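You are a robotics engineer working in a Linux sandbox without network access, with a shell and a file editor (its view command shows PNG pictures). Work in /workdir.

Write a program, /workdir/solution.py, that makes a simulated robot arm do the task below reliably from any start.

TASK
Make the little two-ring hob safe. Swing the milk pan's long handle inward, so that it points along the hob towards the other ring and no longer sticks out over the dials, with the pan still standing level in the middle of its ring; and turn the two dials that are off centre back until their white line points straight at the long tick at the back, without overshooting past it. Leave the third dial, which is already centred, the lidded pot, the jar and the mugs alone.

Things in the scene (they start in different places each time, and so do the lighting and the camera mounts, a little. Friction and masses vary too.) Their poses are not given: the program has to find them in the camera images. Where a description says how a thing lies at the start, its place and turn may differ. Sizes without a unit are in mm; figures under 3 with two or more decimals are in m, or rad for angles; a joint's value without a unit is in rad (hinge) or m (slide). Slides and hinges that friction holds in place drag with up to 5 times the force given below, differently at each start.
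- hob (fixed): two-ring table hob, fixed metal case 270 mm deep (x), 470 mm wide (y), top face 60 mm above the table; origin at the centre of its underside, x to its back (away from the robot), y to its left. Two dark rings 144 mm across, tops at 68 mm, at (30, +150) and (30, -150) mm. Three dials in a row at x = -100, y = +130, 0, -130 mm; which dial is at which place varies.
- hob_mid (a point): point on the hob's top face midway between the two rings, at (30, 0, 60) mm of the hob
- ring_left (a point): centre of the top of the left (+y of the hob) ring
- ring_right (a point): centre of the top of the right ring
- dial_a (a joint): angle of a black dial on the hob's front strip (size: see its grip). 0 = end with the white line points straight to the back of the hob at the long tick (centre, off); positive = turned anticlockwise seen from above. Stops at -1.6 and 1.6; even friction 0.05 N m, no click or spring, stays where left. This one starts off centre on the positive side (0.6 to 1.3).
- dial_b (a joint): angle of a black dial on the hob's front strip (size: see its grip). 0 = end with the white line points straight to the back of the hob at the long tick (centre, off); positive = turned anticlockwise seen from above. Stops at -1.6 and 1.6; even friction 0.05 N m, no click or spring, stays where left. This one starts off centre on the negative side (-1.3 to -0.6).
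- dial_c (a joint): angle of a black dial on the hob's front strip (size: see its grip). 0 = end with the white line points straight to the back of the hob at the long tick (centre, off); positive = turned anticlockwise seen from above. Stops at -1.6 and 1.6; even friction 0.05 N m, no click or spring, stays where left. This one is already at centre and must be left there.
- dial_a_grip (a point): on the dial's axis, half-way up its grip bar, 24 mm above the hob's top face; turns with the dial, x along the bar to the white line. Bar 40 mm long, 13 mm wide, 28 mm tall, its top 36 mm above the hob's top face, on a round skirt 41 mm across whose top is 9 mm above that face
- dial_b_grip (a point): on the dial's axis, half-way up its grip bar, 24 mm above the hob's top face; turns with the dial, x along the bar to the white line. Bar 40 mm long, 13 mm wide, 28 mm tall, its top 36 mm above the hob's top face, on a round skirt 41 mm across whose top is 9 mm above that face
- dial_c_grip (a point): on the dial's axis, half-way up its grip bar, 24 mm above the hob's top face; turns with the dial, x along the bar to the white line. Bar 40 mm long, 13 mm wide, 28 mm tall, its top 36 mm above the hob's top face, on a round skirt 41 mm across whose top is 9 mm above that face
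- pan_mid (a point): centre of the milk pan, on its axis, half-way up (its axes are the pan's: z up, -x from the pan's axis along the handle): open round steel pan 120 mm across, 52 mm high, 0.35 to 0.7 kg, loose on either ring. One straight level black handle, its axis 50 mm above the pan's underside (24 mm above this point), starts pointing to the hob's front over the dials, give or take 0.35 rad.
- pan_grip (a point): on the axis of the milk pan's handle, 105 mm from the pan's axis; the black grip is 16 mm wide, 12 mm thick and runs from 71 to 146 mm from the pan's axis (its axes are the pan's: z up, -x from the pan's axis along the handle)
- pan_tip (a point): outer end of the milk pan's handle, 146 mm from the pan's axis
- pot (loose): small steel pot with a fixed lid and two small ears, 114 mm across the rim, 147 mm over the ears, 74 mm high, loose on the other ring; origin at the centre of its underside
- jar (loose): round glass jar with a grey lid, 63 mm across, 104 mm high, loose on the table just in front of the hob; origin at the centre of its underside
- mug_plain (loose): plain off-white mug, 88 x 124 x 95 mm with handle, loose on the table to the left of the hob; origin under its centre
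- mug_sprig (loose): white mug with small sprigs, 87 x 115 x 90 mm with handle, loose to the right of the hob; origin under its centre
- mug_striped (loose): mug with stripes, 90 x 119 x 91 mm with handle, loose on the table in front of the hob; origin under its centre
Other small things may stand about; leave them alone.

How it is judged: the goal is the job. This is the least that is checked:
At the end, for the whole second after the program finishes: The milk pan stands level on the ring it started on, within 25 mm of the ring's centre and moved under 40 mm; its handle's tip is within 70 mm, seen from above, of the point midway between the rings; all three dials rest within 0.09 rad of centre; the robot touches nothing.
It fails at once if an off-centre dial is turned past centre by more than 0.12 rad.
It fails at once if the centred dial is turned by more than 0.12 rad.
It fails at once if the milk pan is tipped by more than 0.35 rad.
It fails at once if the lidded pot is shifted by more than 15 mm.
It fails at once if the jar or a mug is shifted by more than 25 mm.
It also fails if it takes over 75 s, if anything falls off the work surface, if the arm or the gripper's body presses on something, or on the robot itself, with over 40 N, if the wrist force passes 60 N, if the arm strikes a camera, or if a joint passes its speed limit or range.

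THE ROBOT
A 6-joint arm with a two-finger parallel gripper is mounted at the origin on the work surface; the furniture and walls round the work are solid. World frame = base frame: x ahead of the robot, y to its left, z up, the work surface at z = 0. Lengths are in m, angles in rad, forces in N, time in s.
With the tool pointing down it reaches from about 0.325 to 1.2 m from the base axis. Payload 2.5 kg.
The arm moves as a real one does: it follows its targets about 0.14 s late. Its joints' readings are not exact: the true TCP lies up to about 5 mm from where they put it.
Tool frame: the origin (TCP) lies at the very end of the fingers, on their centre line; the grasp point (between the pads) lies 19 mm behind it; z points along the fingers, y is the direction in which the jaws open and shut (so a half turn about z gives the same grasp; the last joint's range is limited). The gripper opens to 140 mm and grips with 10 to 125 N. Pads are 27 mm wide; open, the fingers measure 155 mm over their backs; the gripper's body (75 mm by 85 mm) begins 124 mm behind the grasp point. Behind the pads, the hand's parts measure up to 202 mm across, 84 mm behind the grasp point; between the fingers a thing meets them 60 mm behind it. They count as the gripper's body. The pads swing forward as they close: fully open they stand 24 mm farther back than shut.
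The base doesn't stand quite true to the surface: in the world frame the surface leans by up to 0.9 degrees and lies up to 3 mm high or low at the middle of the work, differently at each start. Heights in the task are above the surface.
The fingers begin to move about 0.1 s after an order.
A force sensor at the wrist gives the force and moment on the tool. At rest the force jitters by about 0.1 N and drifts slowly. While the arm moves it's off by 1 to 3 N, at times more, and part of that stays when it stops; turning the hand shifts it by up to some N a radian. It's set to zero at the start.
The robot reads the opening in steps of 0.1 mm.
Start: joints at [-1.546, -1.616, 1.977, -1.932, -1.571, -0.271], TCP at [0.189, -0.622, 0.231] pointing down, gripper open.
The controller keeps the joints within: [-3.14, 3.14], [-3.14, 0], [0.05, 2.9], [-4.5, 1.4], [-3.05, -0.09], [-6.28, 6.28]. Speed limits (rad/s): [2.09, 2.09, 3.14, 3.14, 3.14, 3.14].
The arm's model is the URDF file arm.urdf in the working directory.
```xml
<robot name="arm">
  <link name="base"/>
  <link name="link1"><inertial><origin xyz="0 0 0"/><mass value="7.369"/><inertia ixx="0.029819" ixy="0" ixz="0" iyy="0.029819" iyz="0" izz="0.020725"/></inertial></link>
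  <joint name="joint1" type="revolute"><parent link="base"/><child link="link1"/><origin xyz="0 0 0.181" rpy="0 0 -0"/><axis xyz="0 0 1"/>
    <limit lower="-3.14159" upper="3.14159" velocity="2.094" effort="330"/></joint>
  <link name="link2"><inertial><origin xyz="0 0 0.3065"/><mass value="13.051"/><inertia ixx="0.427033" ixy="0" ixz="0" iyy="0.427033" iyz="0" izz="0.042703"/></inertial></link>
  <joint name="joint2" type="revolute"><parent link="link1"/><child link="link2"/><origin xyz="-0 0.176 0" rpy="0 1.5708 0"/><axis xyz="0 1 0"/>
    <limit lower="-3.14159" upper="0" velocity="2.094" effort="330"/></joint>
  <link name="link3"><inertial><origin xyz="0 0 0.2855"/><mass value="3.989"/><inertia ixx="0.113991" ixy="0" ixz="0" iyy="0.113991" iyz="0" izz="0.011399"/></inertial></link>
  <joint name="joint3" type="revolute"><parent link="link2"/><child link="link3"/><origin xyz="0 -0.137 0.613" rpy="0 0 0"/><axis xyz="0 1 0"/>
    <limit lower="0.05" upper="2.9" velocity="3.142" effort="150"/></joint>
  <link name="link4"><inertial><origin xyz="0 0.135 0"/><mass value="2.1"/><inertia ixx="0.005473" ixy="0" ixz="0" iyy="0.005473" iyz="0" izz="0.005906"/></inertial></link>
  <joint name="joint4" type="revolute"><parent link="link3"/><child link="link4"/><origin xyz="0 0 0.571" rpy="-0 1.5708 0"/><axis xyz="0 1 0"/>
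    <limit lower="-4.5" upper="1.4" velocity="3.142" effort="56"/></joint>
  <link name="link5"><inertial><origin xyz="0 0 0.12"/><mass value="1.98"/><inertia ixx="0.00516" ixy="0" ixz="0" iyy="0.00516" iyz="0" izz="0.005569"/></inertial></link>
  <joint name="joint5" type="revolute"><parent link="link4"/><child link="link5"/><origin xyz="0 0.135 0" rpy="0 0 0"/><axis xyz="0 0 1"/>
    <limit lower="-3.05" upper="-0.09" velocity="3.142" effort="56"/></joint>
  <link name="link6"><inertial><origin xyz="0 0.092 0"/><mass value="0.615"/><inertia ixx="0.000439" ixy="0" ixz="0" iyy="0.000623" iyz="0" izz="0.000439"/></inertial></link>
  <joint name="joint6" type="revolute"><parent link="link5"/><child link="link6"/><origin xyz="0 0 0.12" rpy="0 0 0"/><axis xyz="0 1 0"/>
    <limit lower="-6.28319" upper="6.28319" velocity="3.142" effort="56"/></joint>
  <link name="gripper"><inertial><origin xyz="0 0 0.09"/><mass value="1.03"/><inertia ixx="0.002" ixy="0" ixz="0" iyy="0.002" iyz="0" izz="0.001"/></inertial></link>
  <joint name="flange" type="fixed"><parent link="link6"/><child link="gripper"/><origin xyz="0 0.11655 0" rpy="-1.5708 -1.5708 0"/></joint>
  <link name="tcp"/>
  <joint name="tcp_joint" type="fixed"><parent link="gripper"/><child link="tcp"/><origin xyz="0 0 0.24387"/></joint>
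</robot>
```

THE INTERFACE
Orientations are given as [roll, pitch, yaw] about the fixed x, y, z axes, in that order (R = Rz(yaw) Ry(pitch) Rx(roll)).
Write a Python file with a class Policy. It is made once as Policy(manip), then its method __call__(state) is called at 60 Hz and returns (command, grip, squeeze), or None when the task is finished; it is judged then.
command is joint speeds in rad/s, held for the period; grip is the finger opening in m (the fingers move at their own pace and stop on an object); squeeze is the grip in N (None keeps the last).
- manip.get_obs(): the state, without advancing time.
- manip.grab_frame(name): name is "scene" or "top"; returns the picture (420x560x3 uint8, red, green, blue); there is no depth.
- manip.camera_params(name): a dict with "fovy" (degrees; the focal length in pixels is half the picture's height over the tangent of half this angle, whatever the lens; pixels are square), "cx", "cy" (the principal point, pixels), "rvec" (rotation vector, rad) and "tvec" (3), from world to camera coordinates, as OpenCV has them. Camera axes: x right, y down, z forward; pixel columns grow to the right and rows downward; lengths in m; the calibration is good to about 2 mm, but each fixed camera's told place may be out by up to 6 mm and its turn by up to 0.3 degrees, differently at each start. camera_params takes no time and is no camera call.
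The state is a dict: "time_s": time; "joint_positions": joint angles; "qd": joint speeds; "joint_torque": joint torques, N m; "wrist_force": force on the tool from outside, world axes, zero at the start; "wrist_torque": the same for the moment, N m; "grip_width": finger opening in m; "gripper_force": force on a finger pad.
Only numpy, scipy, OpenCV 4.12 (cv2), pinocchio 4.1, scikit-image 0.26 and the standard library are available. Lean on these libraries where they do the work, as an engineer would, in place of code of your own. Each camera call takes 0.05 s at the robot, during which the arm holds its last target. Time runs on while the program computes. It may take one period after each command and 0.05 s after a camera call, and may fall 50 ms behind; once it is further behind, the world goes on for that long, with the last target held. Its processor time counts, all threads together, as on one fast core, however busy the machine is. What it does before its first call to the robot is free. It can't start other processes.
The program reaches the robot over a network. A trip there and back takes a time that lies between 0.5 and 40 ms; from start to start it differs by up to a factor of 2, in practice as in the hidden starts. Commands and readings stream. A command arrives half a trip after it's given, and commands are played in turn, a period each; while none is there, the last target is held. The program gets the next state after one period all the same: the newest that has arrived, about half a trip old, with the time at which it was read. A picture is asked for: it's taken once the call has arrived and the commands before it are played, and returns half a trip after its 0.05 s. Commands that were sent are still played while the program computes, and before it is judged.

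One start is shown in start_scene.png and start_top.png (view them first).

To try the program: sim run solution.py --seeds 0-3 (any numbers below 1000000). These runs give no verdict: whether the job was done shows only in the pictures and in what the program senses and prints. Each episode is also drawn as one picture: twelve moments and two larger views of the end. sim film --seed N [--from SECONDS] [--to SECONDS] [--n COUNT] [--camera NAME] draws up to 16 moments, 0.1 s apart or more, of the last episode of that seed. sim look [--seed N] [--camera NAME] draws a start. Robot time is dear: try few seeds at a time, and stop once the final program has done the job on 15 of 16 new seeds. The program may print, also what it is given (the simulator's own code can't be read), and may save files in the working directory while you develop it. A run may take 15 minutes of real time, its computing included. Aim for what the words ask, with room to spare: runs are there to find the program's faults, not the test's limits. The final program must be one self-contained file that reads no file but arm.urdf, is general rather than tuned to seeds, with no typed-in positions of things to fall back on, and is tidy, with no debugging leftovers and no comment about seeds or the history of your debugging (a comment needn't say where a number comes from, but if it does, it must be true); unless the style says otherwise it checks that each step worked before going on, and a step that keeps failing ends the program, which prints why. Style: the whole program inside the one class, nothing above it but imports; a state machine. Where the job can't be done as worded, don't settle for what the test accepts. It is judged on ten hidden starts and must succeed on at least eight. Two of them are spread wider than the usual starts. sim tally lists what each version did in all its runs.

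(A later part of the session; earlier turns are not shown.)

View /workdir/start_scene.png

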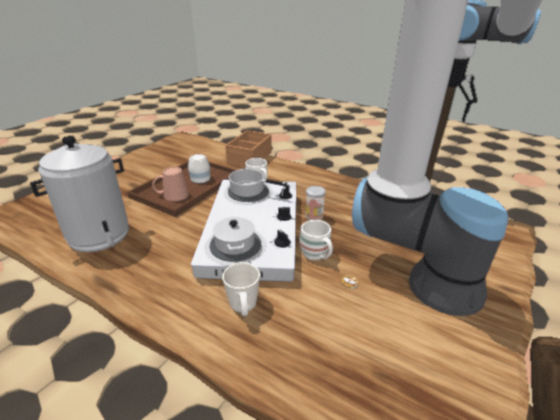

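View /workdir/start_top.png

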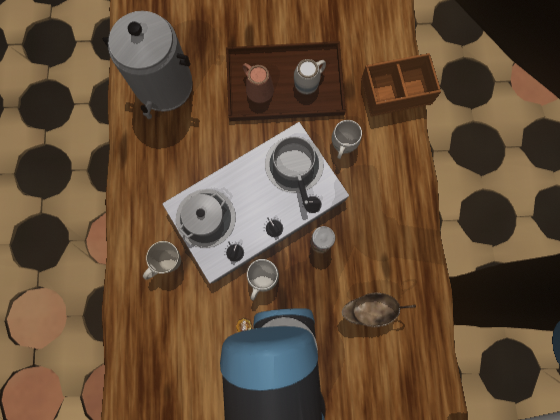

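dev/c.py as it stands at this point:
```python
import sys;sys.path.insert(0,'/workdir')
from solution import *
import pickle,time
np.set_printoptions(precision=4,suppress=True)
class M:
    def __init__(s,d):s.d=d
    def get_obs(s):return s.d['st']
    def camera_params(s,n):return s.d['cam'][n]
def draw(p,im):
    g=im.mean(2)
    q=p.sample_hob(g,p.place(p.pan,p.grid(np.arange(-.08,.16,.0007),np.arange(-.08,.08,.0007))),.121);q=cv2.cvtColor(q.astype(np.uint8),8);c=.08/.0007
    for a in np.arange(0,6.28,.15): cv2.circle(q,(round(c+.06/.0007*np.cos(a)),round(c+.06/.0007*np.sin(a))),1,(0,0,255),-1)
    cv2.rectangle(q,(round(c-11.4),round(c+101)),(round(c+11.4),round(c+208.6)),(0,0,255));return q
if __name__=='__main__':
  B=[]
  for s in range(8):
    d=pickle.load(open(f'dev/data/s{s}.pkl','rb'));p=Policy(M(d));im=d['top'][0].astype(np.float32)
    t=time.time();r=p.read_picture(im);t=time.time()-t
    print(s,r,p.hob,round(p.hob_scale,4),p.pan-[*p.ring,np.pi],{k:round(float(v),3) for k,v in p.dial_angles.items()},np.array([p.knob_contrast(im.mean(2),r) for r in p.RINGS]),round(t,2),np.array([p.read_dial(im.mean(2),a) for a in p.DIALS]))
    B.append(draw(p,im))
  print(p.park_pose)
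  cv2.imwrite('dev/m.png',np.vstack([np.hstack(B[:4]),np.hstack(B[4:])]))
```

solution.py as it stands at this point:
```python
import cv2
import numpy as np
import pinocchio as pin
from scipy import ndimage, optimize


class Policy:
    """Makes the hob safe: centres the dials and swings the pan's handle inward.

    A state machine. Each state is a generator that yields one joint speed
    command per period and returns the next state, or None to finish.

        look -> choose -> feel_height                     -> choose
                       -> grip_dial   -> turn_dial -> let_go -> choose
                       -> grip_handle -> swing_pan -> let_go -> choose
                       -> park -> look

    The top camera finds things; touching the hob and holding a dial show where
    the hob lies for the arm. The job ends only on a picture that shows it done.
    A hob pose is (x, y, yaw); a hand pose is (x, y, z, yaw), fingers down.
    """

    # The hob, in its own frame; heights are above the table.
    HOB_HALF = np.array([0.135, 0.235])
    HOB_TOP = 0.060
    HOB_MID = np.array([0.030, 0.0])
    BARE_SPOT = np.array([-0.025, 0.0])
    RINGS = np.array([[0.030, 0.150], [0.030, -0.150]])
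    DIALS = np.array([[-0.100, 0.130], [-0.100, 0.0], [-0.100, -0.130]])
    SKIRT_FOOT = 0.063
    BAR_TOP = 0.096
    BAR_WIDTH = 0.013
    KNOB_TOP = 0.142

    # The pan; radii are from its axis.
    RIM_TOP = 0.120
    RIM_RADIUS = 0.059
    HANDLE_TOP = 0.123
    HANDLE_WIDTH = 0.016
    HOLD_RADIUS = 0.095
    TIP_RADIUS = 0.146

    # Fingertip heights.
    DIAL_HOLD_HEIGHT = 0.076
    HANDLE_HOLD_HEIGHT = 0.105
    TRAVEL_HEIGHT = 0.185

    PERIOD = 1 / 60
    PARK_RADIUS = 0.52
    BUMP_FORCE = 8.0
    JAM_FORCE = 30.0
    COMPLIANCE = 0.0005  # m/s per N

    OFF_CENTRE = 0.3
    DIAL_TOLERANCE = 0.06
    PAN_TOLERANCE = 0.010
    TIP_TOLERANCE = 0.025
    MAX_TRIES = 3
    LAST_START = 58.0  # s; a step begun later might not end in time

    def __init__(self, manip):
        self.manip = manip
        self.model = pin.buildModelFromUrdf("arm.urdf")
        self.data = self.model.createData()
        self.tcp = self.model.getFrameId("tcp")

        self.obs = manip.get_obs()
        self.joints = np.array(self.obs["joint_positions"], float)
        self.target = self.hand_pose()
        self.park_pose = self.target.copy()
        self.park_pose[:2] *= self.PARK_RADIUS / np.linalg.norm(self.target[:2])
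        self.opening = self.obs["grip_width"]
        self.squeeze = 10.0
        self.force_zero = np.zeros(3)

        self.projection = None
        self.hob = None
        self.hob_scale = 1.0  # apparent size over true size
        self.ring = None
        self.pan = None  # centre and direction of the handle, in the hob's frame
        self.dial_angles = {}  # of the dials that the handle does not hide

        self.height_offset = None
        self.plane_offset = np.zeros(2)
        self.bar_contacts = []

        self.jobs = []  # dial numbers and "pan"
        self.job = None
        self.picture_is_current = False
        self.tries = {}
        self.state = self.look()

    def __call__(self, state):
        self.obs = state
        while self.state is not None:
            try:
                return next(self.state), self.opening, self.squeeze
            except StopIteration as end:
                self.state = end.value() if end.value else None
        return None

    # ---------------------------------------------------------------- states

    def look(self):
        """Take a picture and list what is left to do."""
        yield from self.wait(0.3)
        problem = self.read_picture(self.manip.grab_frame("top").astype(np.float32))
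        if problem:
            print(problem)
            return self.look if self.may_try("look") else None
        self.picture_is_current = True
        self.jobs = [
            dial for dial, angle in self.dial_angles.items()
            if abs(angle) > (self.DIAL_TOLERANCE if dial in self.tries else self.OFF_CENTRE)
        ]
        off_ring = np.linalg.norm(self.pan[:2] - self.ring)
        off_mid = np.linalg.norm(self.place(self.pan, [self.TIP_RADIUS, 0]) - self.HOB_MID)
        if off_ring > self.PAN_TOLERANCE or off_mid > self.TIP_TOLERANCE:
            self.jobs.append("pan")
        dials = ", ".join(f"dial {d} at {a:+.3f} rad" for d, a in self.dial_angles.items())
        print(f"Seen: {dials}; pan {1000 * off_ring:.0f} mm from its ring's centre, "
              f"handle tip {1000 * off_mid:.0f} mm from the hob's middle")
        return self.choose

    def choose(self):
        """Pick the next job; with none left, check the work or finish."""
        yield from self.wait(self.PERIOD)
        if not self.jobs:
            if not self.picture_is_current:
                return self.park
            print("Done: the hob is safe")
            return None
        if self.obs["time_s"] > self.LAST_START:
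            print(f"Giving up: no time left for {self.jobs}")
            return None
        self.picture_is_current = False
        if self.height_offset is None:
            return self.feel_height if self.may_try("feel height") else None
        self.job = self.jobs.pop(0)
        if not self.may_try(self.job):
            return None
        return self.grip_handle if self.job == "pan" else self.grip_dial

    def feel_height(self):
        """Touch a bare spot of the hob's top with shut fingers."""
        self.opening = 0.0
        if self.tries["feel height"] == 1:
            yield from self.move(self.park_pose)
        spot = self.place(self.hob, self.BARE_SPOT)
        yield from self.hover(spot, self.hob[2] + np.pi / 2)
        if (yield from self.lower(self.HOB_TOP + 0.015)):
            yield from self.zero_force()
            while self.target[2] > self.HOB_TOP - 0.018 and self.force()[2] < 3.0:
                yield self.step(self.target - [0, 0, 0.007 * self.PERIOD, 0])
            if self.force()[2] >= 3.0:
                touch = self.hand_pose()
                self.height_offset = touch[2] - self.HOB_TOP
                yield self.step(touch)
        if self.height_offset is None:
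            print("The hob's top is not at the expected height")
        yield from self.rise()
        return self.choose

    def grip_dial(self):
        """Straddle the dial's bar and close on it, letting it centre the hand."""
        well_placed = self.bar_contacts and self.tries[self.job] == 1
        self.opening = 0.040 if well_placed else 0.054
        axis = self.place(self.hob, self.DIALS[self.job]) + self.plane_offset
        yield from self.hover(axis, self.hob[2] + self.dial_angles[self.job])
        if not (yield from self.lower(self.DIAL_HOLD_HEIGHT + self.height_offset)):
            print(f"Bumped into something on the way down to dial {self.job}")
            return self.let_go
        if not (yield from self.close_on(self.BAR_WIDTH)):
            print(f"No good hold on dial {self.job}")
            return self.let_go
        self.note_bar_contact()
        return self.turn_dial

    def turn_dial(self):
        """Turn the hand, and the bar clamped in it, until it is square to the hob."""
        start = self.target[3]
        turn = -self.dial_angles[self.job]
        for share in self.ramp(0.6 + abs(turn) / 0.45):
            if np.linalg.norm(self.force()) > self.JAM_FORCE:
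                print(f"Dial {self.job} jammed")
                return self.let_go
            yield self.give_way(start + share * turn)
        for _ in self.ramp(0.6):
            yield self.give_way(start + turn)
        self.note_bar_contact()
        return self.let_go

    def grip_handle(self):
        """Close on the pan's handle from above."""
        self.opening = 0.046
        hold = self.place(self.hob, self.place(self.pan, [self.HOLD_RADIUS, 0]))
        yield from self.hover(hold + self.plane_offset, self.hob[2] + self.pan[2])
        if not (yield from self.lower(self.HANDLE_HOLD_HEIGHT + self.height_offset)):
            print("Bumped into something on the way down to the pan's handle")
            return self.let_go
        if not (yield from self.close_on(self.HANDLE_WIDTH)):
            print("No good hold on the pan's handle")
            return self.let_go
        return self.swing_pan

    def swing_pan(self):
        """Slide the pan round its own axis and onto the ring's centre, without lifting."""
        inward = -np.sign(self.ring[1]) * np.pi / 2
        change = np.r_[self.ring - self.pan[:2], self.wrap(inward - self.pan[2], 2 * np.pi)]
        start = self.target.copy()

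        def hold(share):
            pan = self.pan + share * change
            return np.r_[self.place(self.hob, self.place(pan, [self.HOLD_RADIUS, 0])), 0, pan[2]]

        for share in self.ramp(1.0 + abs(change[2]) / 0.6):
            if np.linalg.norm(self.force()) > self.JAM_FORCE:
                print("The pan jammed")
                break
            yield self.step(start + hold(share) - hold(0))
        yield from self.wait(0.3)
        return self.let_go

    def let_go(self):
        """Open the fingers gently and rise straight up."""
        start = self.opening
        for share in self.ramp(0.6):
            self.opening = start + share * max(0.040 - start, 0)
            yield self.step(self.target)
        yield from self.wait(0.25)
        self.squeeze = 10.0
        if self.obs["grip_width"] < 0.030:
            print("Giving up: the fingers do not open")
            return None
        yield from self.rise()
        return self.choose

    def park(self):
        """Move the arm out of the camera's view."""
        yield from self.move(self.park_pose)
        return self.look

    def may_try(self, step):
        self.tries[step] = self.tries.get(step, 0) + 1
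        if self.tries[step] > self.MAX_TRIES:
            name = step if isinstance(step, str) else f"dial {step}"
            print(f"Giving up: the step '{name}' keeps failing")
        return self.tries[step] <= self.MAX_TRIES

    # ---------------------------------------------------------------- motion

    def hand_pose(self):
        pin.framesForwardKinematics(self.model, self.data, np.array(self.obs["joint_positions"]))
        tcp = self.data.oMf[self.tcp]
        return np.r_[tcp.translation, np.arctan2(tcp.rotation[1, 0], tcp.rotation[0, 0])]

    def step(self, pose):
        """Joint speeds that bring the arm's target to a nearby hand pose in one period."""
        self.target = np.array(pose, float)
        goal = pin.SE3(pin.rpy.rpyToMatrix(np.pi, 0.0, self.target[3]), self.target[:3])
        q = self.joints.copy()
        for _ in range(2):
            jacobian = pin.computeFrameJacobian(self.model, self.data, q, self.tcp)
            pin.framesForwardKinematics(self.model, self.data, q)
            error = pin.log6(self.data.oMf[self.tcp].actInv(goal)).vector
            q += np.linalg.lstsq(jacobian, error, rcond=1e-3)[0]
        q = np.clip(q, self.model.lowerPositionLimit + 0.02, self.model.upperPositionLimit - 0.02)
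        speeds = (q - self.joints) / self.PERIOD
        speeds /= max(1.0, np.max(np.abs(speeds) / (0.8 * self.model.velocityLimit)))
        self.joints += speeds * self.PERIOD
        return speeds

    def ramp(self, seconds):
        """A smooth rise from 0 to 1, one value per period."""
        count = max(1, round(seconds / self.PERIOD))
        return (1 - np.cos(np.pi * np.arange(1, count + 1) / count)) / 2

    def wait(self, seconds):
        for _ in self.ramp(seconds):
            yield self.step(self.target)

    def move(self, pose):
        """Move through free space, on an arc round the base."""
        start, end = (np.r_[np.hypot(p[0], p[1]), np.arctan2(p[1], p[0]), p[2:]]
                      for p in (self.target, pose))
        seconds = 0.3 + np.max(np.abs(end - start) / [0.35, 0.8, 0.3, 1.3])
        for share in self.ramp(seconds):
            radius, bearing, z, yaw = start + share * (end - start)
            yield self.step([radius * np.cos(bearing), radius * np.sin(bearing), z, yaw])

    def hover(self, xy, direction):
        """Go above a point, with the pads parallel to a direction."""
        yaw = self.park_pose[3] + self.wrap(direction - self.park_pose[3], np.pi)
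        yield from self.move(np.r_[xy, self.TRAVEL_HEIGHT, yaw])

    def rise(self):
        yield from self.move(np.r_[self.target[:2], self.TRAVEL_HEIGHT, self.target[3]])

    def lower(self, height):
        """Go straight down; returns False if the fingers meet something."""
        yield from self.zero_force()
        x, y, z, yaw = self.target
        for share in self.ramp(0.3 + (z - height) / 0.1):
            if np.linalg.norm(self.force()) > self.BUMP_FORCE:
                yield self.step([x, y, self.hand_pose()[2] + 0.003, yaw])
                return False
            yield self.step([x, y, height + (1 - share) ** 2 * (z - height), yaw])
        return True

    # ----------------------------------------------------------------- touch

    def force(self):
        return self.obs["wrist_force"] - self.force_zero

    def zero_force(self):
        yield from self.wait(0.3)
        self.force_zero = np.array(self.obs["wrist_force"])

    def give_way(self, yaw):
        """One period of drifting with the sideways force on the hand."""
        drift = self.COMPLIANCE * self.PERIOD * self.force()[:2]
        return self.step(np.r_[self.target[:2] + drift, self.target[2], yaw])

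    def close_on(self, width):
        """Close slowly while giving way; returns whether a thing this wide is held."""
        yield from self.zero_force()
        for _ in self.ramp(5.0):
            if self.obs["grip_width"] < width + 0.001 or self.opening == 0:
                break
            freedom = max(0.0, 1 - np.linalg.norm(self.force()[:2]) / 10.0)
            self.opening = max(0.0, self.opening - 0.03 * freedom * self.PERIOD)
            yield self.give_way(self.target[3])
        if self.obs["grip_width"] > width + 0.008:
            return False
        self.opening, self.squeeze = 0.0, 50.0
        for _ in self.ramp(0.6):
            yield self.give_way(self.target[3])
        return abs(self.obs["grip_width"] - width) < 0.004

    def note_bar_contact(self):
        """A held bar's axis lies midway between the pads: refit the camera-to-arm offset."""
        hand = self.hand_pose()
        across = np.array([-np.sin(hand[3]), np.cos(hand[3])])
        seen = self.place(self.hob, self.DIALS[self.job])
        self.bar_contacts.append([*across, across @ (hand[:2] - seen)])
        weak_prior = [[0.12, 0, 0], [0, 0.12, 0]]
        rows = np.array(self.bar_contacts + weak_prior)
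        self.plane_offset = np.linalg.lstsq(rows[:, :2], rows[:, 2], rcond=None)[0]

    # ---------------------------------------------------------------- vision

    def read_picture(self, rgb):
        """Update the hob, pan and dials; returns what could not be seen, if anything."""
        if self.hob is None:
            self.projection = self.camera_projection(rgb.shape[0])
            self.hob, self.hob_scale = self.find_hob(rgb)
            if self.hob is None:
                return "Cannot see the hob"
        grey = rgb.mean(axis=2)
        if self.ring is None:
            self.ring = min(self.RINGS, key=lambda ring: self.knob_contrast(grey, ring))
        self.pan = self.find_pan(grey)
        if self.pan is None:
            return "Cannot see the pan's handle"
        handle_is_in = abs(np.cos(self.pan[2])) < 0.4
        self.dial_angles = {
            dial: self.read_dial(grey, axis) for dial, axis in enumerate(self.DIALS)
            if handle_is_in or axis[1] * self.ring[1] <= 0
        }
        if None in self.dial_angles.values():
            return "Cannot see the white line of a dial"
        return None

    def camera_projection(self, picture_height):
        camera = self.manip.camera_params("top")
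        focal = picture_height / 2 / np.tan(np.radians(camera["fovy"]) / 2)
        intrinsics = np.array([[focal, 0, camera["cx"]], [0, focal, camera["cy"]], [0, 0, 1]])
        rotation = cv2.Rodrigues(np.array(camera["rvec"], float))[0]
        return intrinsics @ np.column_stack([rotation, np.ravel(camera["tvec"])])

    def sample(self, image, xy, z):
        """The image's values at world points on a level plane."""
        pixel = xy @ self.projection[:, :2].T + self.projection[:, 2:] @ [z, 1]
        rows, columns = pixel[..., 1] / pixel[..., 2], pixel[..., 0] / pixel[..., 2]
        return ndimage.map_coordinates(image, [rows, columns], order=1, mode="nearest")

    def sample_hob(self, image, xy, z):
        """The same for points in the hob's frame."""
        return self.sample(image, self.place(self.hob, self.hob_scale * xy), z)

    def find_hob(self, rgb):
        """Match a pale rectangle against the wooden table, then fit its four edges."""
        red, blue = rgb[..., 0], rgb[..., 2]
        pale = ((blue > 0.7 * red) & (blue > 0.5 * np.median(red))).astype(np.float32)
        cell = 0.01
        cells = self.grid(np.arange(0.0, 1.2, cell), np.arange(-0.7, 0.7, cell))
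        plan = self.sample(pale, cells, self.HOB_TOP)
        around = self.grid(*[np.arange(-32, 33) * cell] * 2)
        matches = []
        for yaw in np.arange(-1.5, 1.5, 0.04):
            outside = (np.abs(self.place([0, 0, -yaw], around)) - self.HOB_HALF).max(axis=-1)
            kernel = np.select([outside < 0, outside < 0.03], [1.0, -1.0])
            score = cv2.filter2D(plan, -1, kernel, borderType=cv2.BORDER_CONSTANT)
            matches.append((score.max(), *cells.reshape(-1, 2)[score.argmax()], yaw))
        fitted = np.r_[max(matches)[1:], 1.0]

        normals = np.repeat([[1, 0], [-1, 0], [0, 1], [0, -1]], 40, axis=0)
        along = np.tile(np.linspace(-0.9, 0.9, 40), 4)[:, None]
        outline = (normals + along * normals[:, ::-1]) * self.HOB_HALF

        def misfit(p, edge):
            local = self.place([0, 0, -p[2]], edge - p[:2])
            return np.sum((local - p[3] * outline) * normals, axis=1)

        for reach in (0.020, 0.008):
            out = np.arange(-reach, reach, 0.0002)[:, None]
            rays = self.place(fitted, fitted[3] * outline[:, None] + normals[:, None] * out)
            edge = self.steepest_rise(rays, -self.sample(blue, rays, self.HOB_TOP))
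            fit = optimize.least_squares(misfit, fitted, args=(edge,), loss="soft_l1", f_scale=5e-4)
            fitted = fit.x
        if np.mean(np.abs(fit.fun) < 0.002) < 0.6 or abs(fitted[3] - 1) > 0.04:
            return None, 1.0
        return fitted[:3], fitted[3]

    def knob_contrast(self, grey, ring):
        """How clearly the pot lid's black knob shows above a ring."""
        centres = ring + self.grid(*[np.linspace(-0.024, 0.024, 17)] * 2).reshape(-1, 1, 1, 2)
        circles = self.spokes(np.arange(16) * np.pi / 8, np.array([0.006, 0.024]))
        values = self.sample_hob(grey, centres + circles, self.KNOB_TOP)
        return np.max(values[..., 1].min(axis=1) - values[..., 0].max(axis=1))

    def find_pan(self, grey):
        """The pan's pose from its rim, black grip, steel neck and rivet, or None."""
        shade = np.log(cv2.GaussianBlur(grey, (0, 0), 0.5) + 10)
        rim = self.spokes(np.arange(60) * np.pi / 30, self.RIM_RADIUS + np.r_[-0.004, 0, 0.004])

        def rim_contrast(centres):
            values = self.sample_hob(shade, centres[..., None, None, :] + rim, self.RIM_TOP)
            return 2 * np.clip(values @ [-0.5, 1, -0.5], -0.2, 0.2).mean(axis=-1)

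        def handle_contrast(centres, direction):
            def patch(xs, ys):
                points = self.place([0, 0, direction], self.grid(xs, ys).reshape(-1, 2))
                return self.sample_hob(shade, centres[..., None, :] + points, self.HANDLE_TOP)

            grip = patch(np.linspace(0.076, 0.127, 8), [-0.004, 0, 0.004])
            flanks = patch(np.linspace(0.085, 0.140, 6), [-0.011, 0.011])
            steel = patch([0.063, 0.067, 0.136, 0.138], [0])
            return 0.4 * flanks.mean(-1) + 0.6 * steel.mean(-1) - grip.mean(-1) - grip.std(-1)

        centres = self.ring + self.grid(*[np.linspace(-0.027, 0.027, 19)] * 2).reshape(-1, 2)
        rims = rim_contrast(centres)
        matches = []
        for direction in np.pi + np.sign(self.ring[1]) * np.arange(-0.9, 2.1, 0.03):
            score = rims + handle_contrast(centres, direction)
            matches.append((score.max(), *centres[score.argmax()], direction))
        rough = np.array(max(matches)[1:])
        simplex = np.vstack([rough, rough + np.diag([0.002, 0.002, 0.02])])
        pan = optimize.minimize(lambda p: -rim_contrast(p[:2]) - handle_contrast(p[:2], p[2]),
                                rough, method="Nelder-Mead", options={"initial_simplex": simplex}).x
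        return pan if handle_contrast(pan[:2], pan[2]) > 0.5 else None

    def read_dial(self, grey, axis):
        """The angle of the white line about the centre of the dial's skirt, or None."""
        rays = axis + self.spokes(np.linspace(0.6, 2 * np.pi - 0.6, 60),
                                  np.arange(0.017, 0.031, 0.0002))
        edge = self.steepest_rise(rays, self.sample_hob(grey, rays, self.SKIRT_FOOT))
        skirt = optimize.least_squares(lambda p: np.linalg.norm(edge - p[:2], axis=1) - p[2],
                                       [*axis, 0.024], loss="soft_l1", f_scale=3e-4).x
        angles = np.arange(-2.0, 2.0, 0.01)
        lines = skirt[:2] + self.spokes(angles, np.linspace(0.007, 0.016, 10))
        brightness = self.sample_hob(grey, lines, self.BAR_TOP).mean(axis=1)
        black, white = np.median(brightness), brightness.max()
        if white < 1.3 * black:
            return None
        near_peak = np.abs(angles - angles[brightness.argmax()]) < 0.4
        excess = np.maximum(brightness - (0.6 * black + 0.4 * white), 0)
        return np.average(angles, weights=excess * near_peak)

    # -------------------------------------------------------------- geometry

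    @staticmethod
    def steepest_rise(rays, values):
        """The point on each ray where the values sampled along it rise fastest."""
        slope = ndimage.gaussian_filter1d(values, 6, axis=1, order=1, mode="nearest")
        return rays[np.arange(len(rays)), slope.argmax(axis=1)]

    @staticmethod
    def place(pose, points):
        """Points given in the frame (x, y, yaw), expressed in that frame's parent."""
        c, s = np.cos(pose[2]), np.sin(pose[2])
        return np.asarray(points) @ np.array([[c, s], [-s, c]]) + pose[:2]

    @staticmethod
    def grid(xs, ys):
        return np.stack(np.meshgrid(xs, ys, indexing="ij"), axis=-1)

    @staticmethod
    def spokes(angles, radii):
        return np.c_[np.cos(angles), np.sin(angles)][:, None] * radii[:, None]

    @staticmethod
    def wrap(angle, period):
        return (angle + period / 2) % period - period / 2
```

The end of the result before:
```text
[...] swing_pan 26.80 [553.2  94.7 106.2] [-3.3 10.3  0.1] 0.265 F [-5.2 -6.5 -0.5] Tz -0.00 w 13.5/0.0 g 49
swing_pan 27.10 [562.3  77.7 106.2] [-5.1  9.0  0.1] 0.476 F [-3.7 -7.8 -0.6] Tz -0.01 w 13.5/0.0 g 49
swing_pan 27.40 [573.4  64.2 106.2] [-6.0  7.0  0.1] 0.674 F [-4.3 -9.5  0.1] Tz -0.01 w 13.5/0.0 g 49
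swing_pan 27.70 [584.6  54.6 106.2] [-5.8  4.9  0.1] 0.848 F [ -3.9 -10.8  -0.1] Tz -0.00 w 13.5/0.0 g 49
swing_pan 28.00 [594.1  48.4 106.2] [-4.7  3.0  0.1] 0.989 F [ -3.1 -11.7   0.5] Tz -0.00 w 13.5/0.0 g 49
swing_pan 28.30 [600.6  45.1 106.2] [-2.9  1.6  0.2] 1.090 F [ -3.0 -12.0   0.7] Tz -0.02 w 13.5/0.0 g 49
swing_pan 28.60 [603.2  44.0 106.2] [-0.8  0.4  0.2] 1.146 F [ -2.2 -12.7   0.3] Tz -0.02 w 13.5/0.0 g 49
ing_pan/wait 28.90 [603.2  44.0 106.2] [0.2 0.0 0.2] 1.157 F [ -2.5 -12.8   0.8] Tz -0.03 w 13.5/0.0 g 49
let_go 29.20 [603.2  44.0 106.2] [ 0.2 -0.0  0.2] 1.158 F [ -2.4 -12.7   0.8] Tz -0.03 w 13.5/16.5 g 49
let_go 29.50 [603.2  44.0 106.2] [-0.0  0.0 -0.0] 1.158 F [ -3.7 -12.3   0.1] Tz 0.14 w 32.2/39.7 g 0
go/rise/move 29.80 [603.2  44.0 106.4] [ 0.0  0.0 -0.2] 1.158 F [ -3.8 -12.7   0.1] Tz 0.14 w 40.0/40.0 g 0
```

```bash
cd /workdir; python3 - <<'E'
s=open('solution.py').read()
def R(a,b):
    global s
    assert s.count(a)==1,a
    s=s.replace(a,b)
R('''        self.force_zero = np.zeros(3)
''','''        self.force_zero = np.zeros(3)
        self.turning_bias = np.zeros(2)  # the part of the force error that turns with the hand
        self.free_readings = [(self.target[3], np.zeros(2))]
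''')
R('''        return self.obs["wrist_force"] - self.force_zero
''','''        turned = self.place([0, 0, self.hand_pose()[3]], self.turning_bias)
        return self.obs["wrist_force"] - self.force_zero - np.r_[turned, 0]
''')
R('''        yield from self.wait(0.3)
        self.force_zero = np.array(self.obs["wrist_force"])
''','''        """With the hand free and at rest, refit the sensor's error and zero it."""
        yield from self.wait(0.3)
        self.free_readings.append((self.target[3], np.array(self.obs["wrist_force"][:2])))
        # As complex numbers: reading = constant + exp(i yaw) * bias, with a weak prior of no bias.
        rows = [[1, np.exp(1j * yaw), complex(*xy)] for yaw, xy in self.free_readings]
        rows = np.array(rows + [[0, 0.1, 0]])
        bias = np.linalg.lstsq(rows[:, :2], rows[:, 2], rcond=None)[0][1]
        self.turning_bias = np.array([bias.real, bias.imag])
        self.force_zero += self.force()
''')
R('''            if self.obs["grip_width"] < width + 0.001 or self.opening == 0:
                break
            freedom = max(0.0, 1 - np.linalg.norm(self.force()[:2]) / 10.0)
            self.opening = max(0.0, self.opening - 0.03 * freedom * self.PERIOD)
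            yield self.give_way(self.target[3])
        if self.obs["grip_width"] > width + 0.008:
            return False
''','''            freedom = max(0.0, 1 - np.linalg.norm(self.force()[:2]) / 10.0)
            if freedom > 0.5 and self.obs["grip_width"] < width:
                break
            self.opening = max(0.0, self.opening - 0.025 * freedom * self.PERIOD)
            yield self.give_way(self.target[3])
        if self.obs["grip_width"] > width + 0.003:
            return False
''')
R('''        return abs(self.obs["grip_width"] - width) < 0.004''','''        return width - 0.005 < self.obs["grip_width"] < width + 0.001''')
R('''        if not (yield from self.lower(self.DIAL_HOLD_HEIGHT + self.height_offset)):
''','''        clear = True
        if not well_placed:
            bar_top = self.BAR_TOP + self.height_offset
            clear = ((yield from self.lower(bar_top + 0.003))
                     and (yield from self.creep(bar_top - 0.006)))
        if not (clear and (yield from self.lower(self.DIAL_HOLD_HEIGHT + self.height_offset))):
''')
R('''        if (yield from self.lower(self.HOB_TOP + 0.015)):
            yield from self.zero_force()
            while self.target[2] > self.HOB_TOP - 0.018 and self.force()[2] < 3.0:
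                yield self.step(self.target - [0, 0, 0.007 * self.PERIOD, 0])
            if self.force()[2] >= 3.0:
                touch = self.hand_pose()
                self.height_offset = touch[2] - self.HOB_TOP
                yield self.step(touch)
        if self.height_offset is None:
''','''        if ((yield from self.lower(self.HOB_TOP + 0.014))
                and not (yield from self.creep(self.HOB_TOP - 0.018))):
            self.height_offset = self.hand_pose()[2] - self.HOB_TOP
        else:
''')
R('''            yield self.step([x, y, height + (1 - share) ** 2 * (z - height), yaw])
        return True
''','''            yield self.step([x, y, z + share * (height - z), yaw])
        return True

    def creep(self, height):
        """Go down slowly enough to stop at a light touch; returns False on a touch."""
        yield from self.zero_force()
        x, y, top, yaw = self.target
        for z in np.arange(top, height, -0.007 * self.PERIOD):
            if self.force()[2] > self.TOUCH_FORCE:
                yield self.step([x, y, self.hand_pose()[2] + 0.003, yaw])
                return False
            yield self.step([x, y, z, yaw])
        return True
''')
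R("    BUMP_FORCE = 8.0\n","    TOUCH_FORCE = 4.0\n    BUMP_FORCE = 8.0\n")
R("self.opening = 0.046","self.opening = 0.044 if self.bar_contacts else 0.058")
R("DIAL_TOLERANCE = 0.06","DIAL_TOLERANCE = 0.07")
R("LAST_START = 58.0","LAST_START = 56.0")
open('solution.py','w').write(s)
E
sed -i "s/print(pk)/print(pk,s.turning_bias.round(1))/" dev/tail.py
cat solution.py dev/tail.py > dev/logged.py; sim run dev/logged.py --seeds 1-4
```

```bash
cd /workdir; for s in $(seq 12 79); do f=$(sim look --seed $s --camera top | awk '{print $2}'); mv $f dev/looks/top_$s.png; done
cat > dev/d.py <<'E'
from c import *
d=pickle.load(open('dev/data/s3.pkl','rb'));B=[]
for s in range(8,80):
    p=Policy(M(d));im=cv2.imread(f'dev/looks/top_{s}.png')[...,::-1].astype(np.float32)
    r=p.read_picture(im)
    if r: print(s,r);B.append(B[0]*0);continue
    print(s,p.hob.round(2),round(p.hob_scale,3),p.pan-[*p.ring,np.pi],[round(float(v),2) for k,v in p.dial_angles.items()],np.array([p.knob_contrast(im.mean(2),r) for r in p.RINGS]).round())
    B.append(cv2.resize(draw(p,im),None,fx=.6,fy=.6,interpolation=cv2.INTER_AREA))
cv2.imwrite('dev/m.png',np.vstack([np.hstack(B[i:i+12]) for i in range(0,72,12)]))
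E
python3 dev/d.py
```

View /workdir/dev/m.png

```text
seed 1: ran (64.4 s, 0.47 s of it while the program computed)
  peaks (forces smoothed over 0.04 s; joint_speed as a share of its limit): {'wrist_N': 12.19, 'joint_speed': 0.66}
  printed:
    Seen: dial 1 at -0.029 rad, dial 2 at -0.670 rad; pan 3 mm from its ring's centre, handle tip 224 mm from the hob's middle
    16.9 turn_dial 2 w 0.010605 F [0.2 0.3 3.6] off [-1.9 -2.8] -2.5
    19.5 let_go 2 w 0.010605 F [0.2 0.1 4.3] off [ 1.4 -5.1] -2.5
    25.6 swing_pan pan w 0.013545 F [-0.1  0.1  3.3] off [ 1.4 -5.1] -2.5
    29.8 let_go pan w 0.013545 F [0.7 1.  2. ] off [ 1.4 -5.1] -2.5
    Seen: dial 0 at +0.731 rad, dial 1 at -0.030 rad, dial 2 at -0.070 rad; pan 2 mm from its ring's centre, handle tip 6 mm from the hob's middle
    44.2 turn_dial 0 w 0.010395 F [ 0.3 -0.1  4.6] off [ 2.4 -5.4] -2.5
    47.1 let_go 0 w 0.010395 F [-0.1  0.1  4.7] off [ 2.4 -6. ] -2.5
    57.9 turn_dial 2 w 0.010605 F [ 0.5 -0.2  2.9] off [ 2.4 -5.8] -2.5
    59.2 let_go 2 w 0.010605 F [-0.1  0.2  3.7] off [ 2.4 -5.7] -2.5
    Seen: dial 0 at +0.000 rad, dial 1 at -0.029 rad, dial 2 at -0.065 rad; pan 2 mm from its ring's centre, handle tip 6 mm from the hob's middle
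    Done: the hob is safe
    KEY 381629
    resid [ 0.  -0.6 -0.  -1.5 -0.4 -0.4]
    {'look': 1.7, 'choose': 1.8, 'feel_height': 18.2, 'grip_dial': 20.9, 'turn_dial': 6.0, 'let_go': 8.0, 'grip_handle': 5.4, 'swing_pan': 3.6, 'park': 3.6, '': 0.7} [5.2 1.9]
seed 2: ran (48.46 s, 0.43 s of it while the program computed)
  peaks (forces smoothed over 0.04 s; joint_speed as a share of its limit): {'wrist_N': 19.38, 'joint_speed': 0.63}
  printed:
    Seen: dial 0 at +0.053 rad, dial 1 at +1.194 rad; pan 4 mm from its ring's centre, handle tip 195 mm from the hob's middle
    16.2 turn_dial 1 w 0.010605 F [ 0.2 -0.1  1.9] off [-2.4  3.7] -3.1
    20.0 let_go 1 w 0.0105 F [0.1 0.1 2.3] off [-8.5 -0.4] -3.1
    27.8 swing_pan pan w 0.013335000000000001 F [-0.2 -0.1  3.2] off [-8.5 -0.4] -3.1
    31.6 let_go pan w 0.013335000000000001 F [-2.9  0.6  9.5] off [-8.5 -0.4] -3.1
    Seen: dial 0 at +0.053 rad, dial 1 at +0.007 rad, dial 2 at -0.950 rad; pan 2 mm from its ring's centre, handle tip 6 mm from the hob's middle
    40.4 turn_dial 2 w 0.010395 F [ 1.  -1.4  2.3] off [-8.  -0.4] -3.1
    43.7 let_go 2 w 0.010395 F [-0.2  0.   3.4] off [-7.8 -0.1] -3.1
    Seen: dial 0 at +0.053 rad, dial 1 at +0.007 rad, dial 2 at +0.003 rad; pan 2 mm from its ring's centre, handle tip 6 mm from the hob's middle
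    Done: the hob is safe
    KEY 111094
    resid [ 0.2 -0.8 -0.2 -0.5]
    {'look': 2.7, 'choose': 2.3, 'feel_height': 22.2, 'grip_dial': 21.0, 'turn_dial': 9.4, 'let_go': 10.1, 'grip_handle': 6.2, 'swing_pan': 10.3, 'park': 3.5, '': 0.3} [1.3 1.4]
seed 3: ran (47.72 s, 0.36 s of it while the program computed)
  peaks (forces smoothed over 0.04 s; joint_speed as a share of its limit): {'wrist_N': 18.51, 'joint_speed': 0.5}
  printed:
    Seen: dial 1 at -0.748 rad, dial 2 at +1.092 rad; pan 3 mm from its ring's centre, handle tip 243 mm from the hob's middle
    16.1 turn_dial 1 w 0.0105 F [ 0.7 -0.5  2.5] off [0.2 0.1] -4.3
    19.0 let_go 1 w 0.0105 F [-0.1 -0.1  3.5] off [-3.6  6.2] -4.3
    26.4 turn_dial 2 w 0.0105 F [-0.3  0.3  3.3] off [-4.1  6.6] -4.3
    30.1 let_go 2 w 0.0105 F [-0.3 -0.2  4. ] off [-4.   7.1] -4.3
    37.7 swing_pan pan w 0.013545 F [ 0.2 -0.1  3. ] off [-4.   7.1] -4.3
    42.2 let_go pan w 0.013545 F [-2.  -1.7  6. ] off [-4.   7.1] -4.3
    Seen: dial 0 at +0.011 rad, dial 1 at -0.017 rad, dial 2 at -0.012 rad; pan 3 mm from its ring's centre, handle tip 7 mm from the hob's middle
    Done: the hob is safe
    KEY 218017
    resid [ 0.3  0.6 -0.1  0.9]
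    {'look': 1.6, 'choose': 2.1, 'feel_height': 25.9, 'grip_dial': 15.1, 'turn_dial': 8.9, 'let_go': 7.7, 'grip_handle': 4.6, 'swing_pan': 6.9, 'park': 2.6, '': 0.3} [-0.8  1.3]
seed 4: ran (49.79 s, 0.43 s of it while the program computed)
  peaks (forces smoothed over 0.04 s; joint_speed as a share of its limit): {'wrist_N': 18.46, 'joint_speed': 0.68}
  printed:
    Seen: dial 1 at +0.004 rad, dial 2 at -0.929 rad; pan 7 mm from its ring's centre, handle tip 186 mm from the hob's middle
    16.0 turn_dial 2 w 0.010605 F [ 1.3 -0.8  2.9] off [1.4 1.9] 1.1
    19.2 let_go 2 w 0.010605 F [0.1 0.1 4.6] off [2.7 1. ] 1.1
    26.9 swing_pan pan w 0.01344 F [-0.2 -0.1  3. ] off [2.7 1. ] 1.1
    30.6 let_go pan w 0.01344 F [0.6 1.  1.5] off [2.7 1. ] 1.1
    Seen: dial 0 at +0.694 rad, dial 1 at +0.003 rad, dial 2 at -0.000 rad; pan 3 mm from its ring's centre, handle tip 2 mm from the hob's middle
    41.2 turn_dial 0 w 0.010605 F [0.3 0.3 2.9] off [2.9 0.9] 1.1
    43.9 let_go 0 w 0.010605 F [-0.2  0.   3.5] off [3.1 0.3] 1.1
    Seen: dial 0 at +0.027 rad, dial 1 at +0.003 rad, dial 2 at -0.001 rad; pan 3 mm from its ring's centre, handle tip 2 mm from the hob's middle
    Done: the hob is safe
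    KEY 148003
    resid [-0.4 -0.7  0.4 -1.3]
    {'look': 2.1, 'choose': 1.7, 'feel_height': 26.1, 'grip_dial': 17.5, 'turn_dial': 5.8, 'let_go': 6.4, 'grip_handle': 4.0, 'swing_pan': 3.8, 'park': 3.8, '': 0.3} [ 1.3 -3.7]
seed 1 drawn, picture: /workdir/pics/film_13_1.png
seed 2 drawn, picture: /workdir/pics/film_13_2.png
seed 3 drawn, picture: /workdir/pics/film_13_3.png
seed 4 drawn, picture: /workdir/pics/film_13_4.png
4 run
```

```text
8 [0.63 0.03 0.1 ] 0.992 [-0.0032 -0.0025  0.2816] [0.05, 1.2] [122.  -4.]
9 [ 0.55  0.   -0.2 ] 0.988 [ 0.0039 -0.0023 -0.1489] [-1.18, 0.0] [ -3. 105.]
10 [ 0.58  0.01 -0.42] 0.988 [-0.0021  0.0032  0.2392] [-0.07, 0.63] [87. -1.]
11 [ 0.54 -0.09 -0.24] 1.003 [ 0.0061  0.0011 -0.1976] [-0.01, 0.82] [ -2. 102.]
12 [ 0.6   0.12 -0.08] 0.988 [ 0.0064 -0.0038  0.1217] [-0.06, -0.76] [ -4. 121.]
13 [0.57 0.05 0.03] 1.011 [0.0054 0.0006 0.1812] [0.98, -1.2] [96. -1.]
14 [ 0.55 -0.02  0.22] 1.006 [ 0.0025 -0.002   0.2698] [-0.03, 1.11] [106.  -3.]
15 [ 0.57  0.12 -0.2 ] 1.01 [0.0012 0.0048 0.2858] [-0.82, 0.61] [106.  -1.]
16 [ 0.56 -0.06 -0.06] 0.987 [-0.0027 -0.0003  0.3112] [1.05, 0.0] [117.  -2.]
17 [ 0.54 -0.08 -0.05] 1.014 [-0.001  -0.0013 -0.2401] [-0.69, -0.01] [86. -3.]
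18 [ 0.6  -0.01 -0.16] 0.984 [ 0.0023  0.0025 -0.2579] [-0.97, -0.04] [103.  -1.]
19 [ 0.57  0.06 -0.22] 0.985 [-0.0042  0.0023 -0.3258] [0.92, 0.0] [91. -2.]
20 [ 0.6  -0.08  0.17] 0.996 [ 0.0008 -0.002  -0.0322] [-0.09, 1.16] [79. -3.]
21 [ 0.55  0.12 -0.42] 0.99 [-0.0026  0.0054 -0.0289] [-0.78, 1.2] [-1. 88.]
22 [ 0.56 -0.1   0.06] 0.985 [-0.0051 -0.0013 -0.2267] [-0.8, 1.06] [128.  -2.]
23 [ 0.6  -0.01 -0.39] 0.992 [ 0.0031 -0.0008 -0.3245] [-0.07, 1.26] [-1. 71.]
24 [ 0.62 -0.08 -0.25] 1.01 [-0.0015  0.0021  0.0912] [0.77, -0.72] [132.  -1.]
25 [0.61 0.07 0.19] 0.992 [-0.0047  0.0009 -0.0867] [-0.0, 1.13] [68. -2.]
26 [ 0.63 -0.03  0.09] 0.991 [-0.0013  0.0047  0.2982] [-0.01, 1.09] [-1. 93.]
27 [0.6  0.11 0.28] 0.988 [ 0.0039 -0.0078  0.09  ] [0.86, -0.08] [120.  -3.]
28 [0.52 0.09 0.23] 1.005 [-0.0022  0.0003 -0.1086] [-0.02, -1.08] [116.  -3.]
29 [ 0.56  0.   -0.02] 0.993 [ 0.0006 -0.0041 -0.1286] [-0.66, -0.09] [118.  -3.]
30 [0.66 0.08 0.09] 0.99 [ 0.0036 -0.0005 -0.2348] [-0.82, -0.1] [ -2. 115.]
31 [ 0.55 -0.03 -0.28] 0.989 [ 0.0028 -0.0001  0.0102] [-0.01, -0.61] [110.  -0.]
32 [ 0.6  -0.04 -0.12] 0.997 [-0.0039 -0.0055  0.0761] [1.17, -1.2] [ -2. 116.]
33 [ 0.5  -0.09 -0.21] 0.992 [ 0.0063 -0.0036 -0.3081] [-0.04, -0.91] [123.  -5.]
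34 [ 0.61 -0.04 -0.02] 1.009 [-0.0031  0.0014 -0.2875] [-1.07, 1.26] [86. -3.]
35 [ 0.59 -0.08  0.33] 1.0 [-0.0041 -0.0025  0.1102] [0.74, -0.89] [77. -2.]
36 [ 0.51 -0.05 -0.16] 0.993 [ 0.0014 -0.002   0.2966] [0.0, 0.68] [ -3. 101.]
37 [ 0.53 -0.08  0.1 ] 0.993 [ 0.0031 -0.0058  0.0087] [1.1, -0.03] [ -2. 103.]
38 [ 0.52  0.01 -0.32] 1.006 [ 0.0007 -0.0028  0.0196] [0.01, -0.64] [-1. 98.]
39 [ 0.66 -0.05 -0.01] 0.998 [-0.003  -0.0028  0.2285] [0.07, 1.02] [122.  -2.]
40 [ 0.61 -0.06 -0.41] 1.003 [ 0.0005 -0.0009 -0.2478] [-1.0, 0.65] [90. -3.]
41 [0.5  0.09 0.1 ] 0.997 [ 0.0052 -0.0058  0.0523] [-0.65, -0.05] [97. -4.]
42 [ 0.56 -0.05  0.06] 0.992 [-0.0001  0.0037  0.1818] [0.96, -1.02] [94. -2.]
43 [0.61 0.03 0.16] 0.999 [ 0.0048  0.0033 -0.0077] [-1.31, -0.11] [-2. 95.]
44 [0.53 0.01 0.23] 0.999 [ 0.0046  0.0009 -0.2258] [-0.67, 1.14] [ -3. 117.]
45 [0.55 0.1  0.19] 0.996 [-0.0038  0.0016 -0.3069] [0.8, -0.01] [65. -1.]
46 [ 0.63 -0.08  0.03] 1.004 [ 0.0052 -0.0073 -0.1804] [0.91, -1.18] [113.  -3.]
47 [ 0.6  -0.01  0.03] 1.012 [-0.0049 -0.0001  0.0714] [0.58, 0.03] [118.  -3.]
48 [ 0.61  0.02 -0.07] 0.985 [ 0.0038  0.0007 -0.3371] [0.65, -0.96] [113.  -2.]
49 [ 0.6  -0.03 -0.08] 0.995 [-0.0047 -0.0066 -0.0772] [-1.09, 1.25] [100.  -4.]
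50 [0.57 0.11 0.3 ] 0.995 [ 0.0013 -0.0059 -0.0849] [0.02, -0.64] [118.  -1.]
51 [ 0.61 -0.03  0.01] 1.003 [-0.0034 -0.0083  0.0672] [-0.11, -0.68] [97. -2.]
52 [ 0.56  0.02 -0.19] 0.997 [ 0.005  -0.0012  0.0024] [0.94, 0.01] [100.  -2.]
53 [0.56 0.13 0.28] 0.998 [ 0.0028 -0.0054 -0.0822] [-1.23, -0.06] [ -2. 114.]
54 [ 0.56 -0.03  0.26] 0.985 [ 0.0066 -0.0038  0.1284] [-0.07, -1.05] [-2. 86.]
55 [0.52 0.12 0.43] 1.002 [ 0.0016  0.0057 -0.0354] [-1.12, 0.96] [ -2. 114.]
56 [0.57 0.04 0.48] 0.99 [ 0.0005 -0.0021 -0.1348] [-0.03, 0.68] [119.  -8.]
57 [0.62 0.01 0.09] 0.991 [ 0.0055  0.004  -0.1135] [0.98, -1.17] [106.  -2.]
58 [ 0.65  0.03 -0.12] 0.999 [ 0.0046 -0.0026  0.0293] [0.92, -0.79] [-1. 97.]
59 [ 0.54 -0.01 -0.03] 0.989 [ 0.0055  0.0021 -0.2644] [0.58, -1.1] [91. -0.]
60 [ 0.59 -0.1   0.39] 1.013 [-0.0004 -0.0033 -0.0032] [0.03, 0.9] [-9. 91.]
61 [0.62 0.09 0.31] 1.005 [-0.0057 -0.0051  0.3345] [-0.83, -0.04] [ -3. 113.]
62 [0.57 0.   0.1 ] 1.0 [-0.0016  0.0003  0.2413] [1.09, -0.0] [130.  -1.]
63 [ 0.62 -0.05 -0.12] 0.986 [-0.0044  0.0031 -0.0822] [0.81, -0.12] [-1. 81.]
64 [ 0.55 -0.09 -0.48] 0.996 [0.0036 0.0009 0.2036] [-0.0, 1.08] [ -2. 113.]
65 [0.55 0.13 0.25] 1.0 [ 0.0049 -0.0059  0.0285] [-0.05, -0.88] [125.  -2.]
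66 [0.59 0.01 0.32] 0.989 [-0.0034  0.0001 -0.1696] [1.18, -0.65] [-1. 93.]
67 [ 0.61 -0.05 -0.16] 0.988 [-0.0028 -0.0017  0.1511] [1.08, -0.57] [-18. 118.]
68 [ 0.53 -0.06 -0.25] 0.986 [ 0.0017  0.0013 -0.1661] [0.98, -0.06] [ -5. 104.]
69 [0.55 0.01 0.28] 0.99 [ 0.0024 -0.0047  0.0259] [0.0, 0.95] [-2. 87.]
70 [ 0.62 -0.02 -0.13] 0.995 [-0.0029 -0.0059 -0.2436] [-0.87, 0.64] [-1. 90.]
71 [ 0.59 -0.09 -0.5 ] 0.992 [-0.0024  0.0006 -0.116 ] [-0.03, 1.0] [94. -3.]
72 [ 0.57 -0.03 -0.13] 0.994 [0.0006 0.0012 0.3242] [0.86, -1.0] [-3. 86.]
73 [ 0.6  -0.01  0.24] 0.988 [-0.0047 -0.0058  0.3052] [-0.03, -1.02] [119.  -3.]
74 [0.53 0.02 0.07] 1.009 [-0.0032 -0.0041 -0.1063] [-0.02, -0.77] [ -4. 124.]
75 [0.54 0.06 0.5 ] 0.98 [ 0.0066 -0.0057  0.2312] [-0.05, 0.81] [115.  -2.]
76 [0.63 0.1  0.13] 1.012 [0.0033 0.0046 0.2722] [-1.05, -0.0] [-1. 81.]
77 [ 0.61 -0.1  -0.31] 0.988 [-0.0023 -0.0062 -0.1132] [-1.23, -0.1] [132.  -2.]
78 [0.58 0.11 0.12] 1.005 [-0.0021 -0.0009  0.0123] [0.79, -1.21] [108.  -3.]
79 [ 0.5  -0.   -0.18] 1.004 [-0.004   0.0004  0.1747] [1.23, -0.58] [73. -3.]
```

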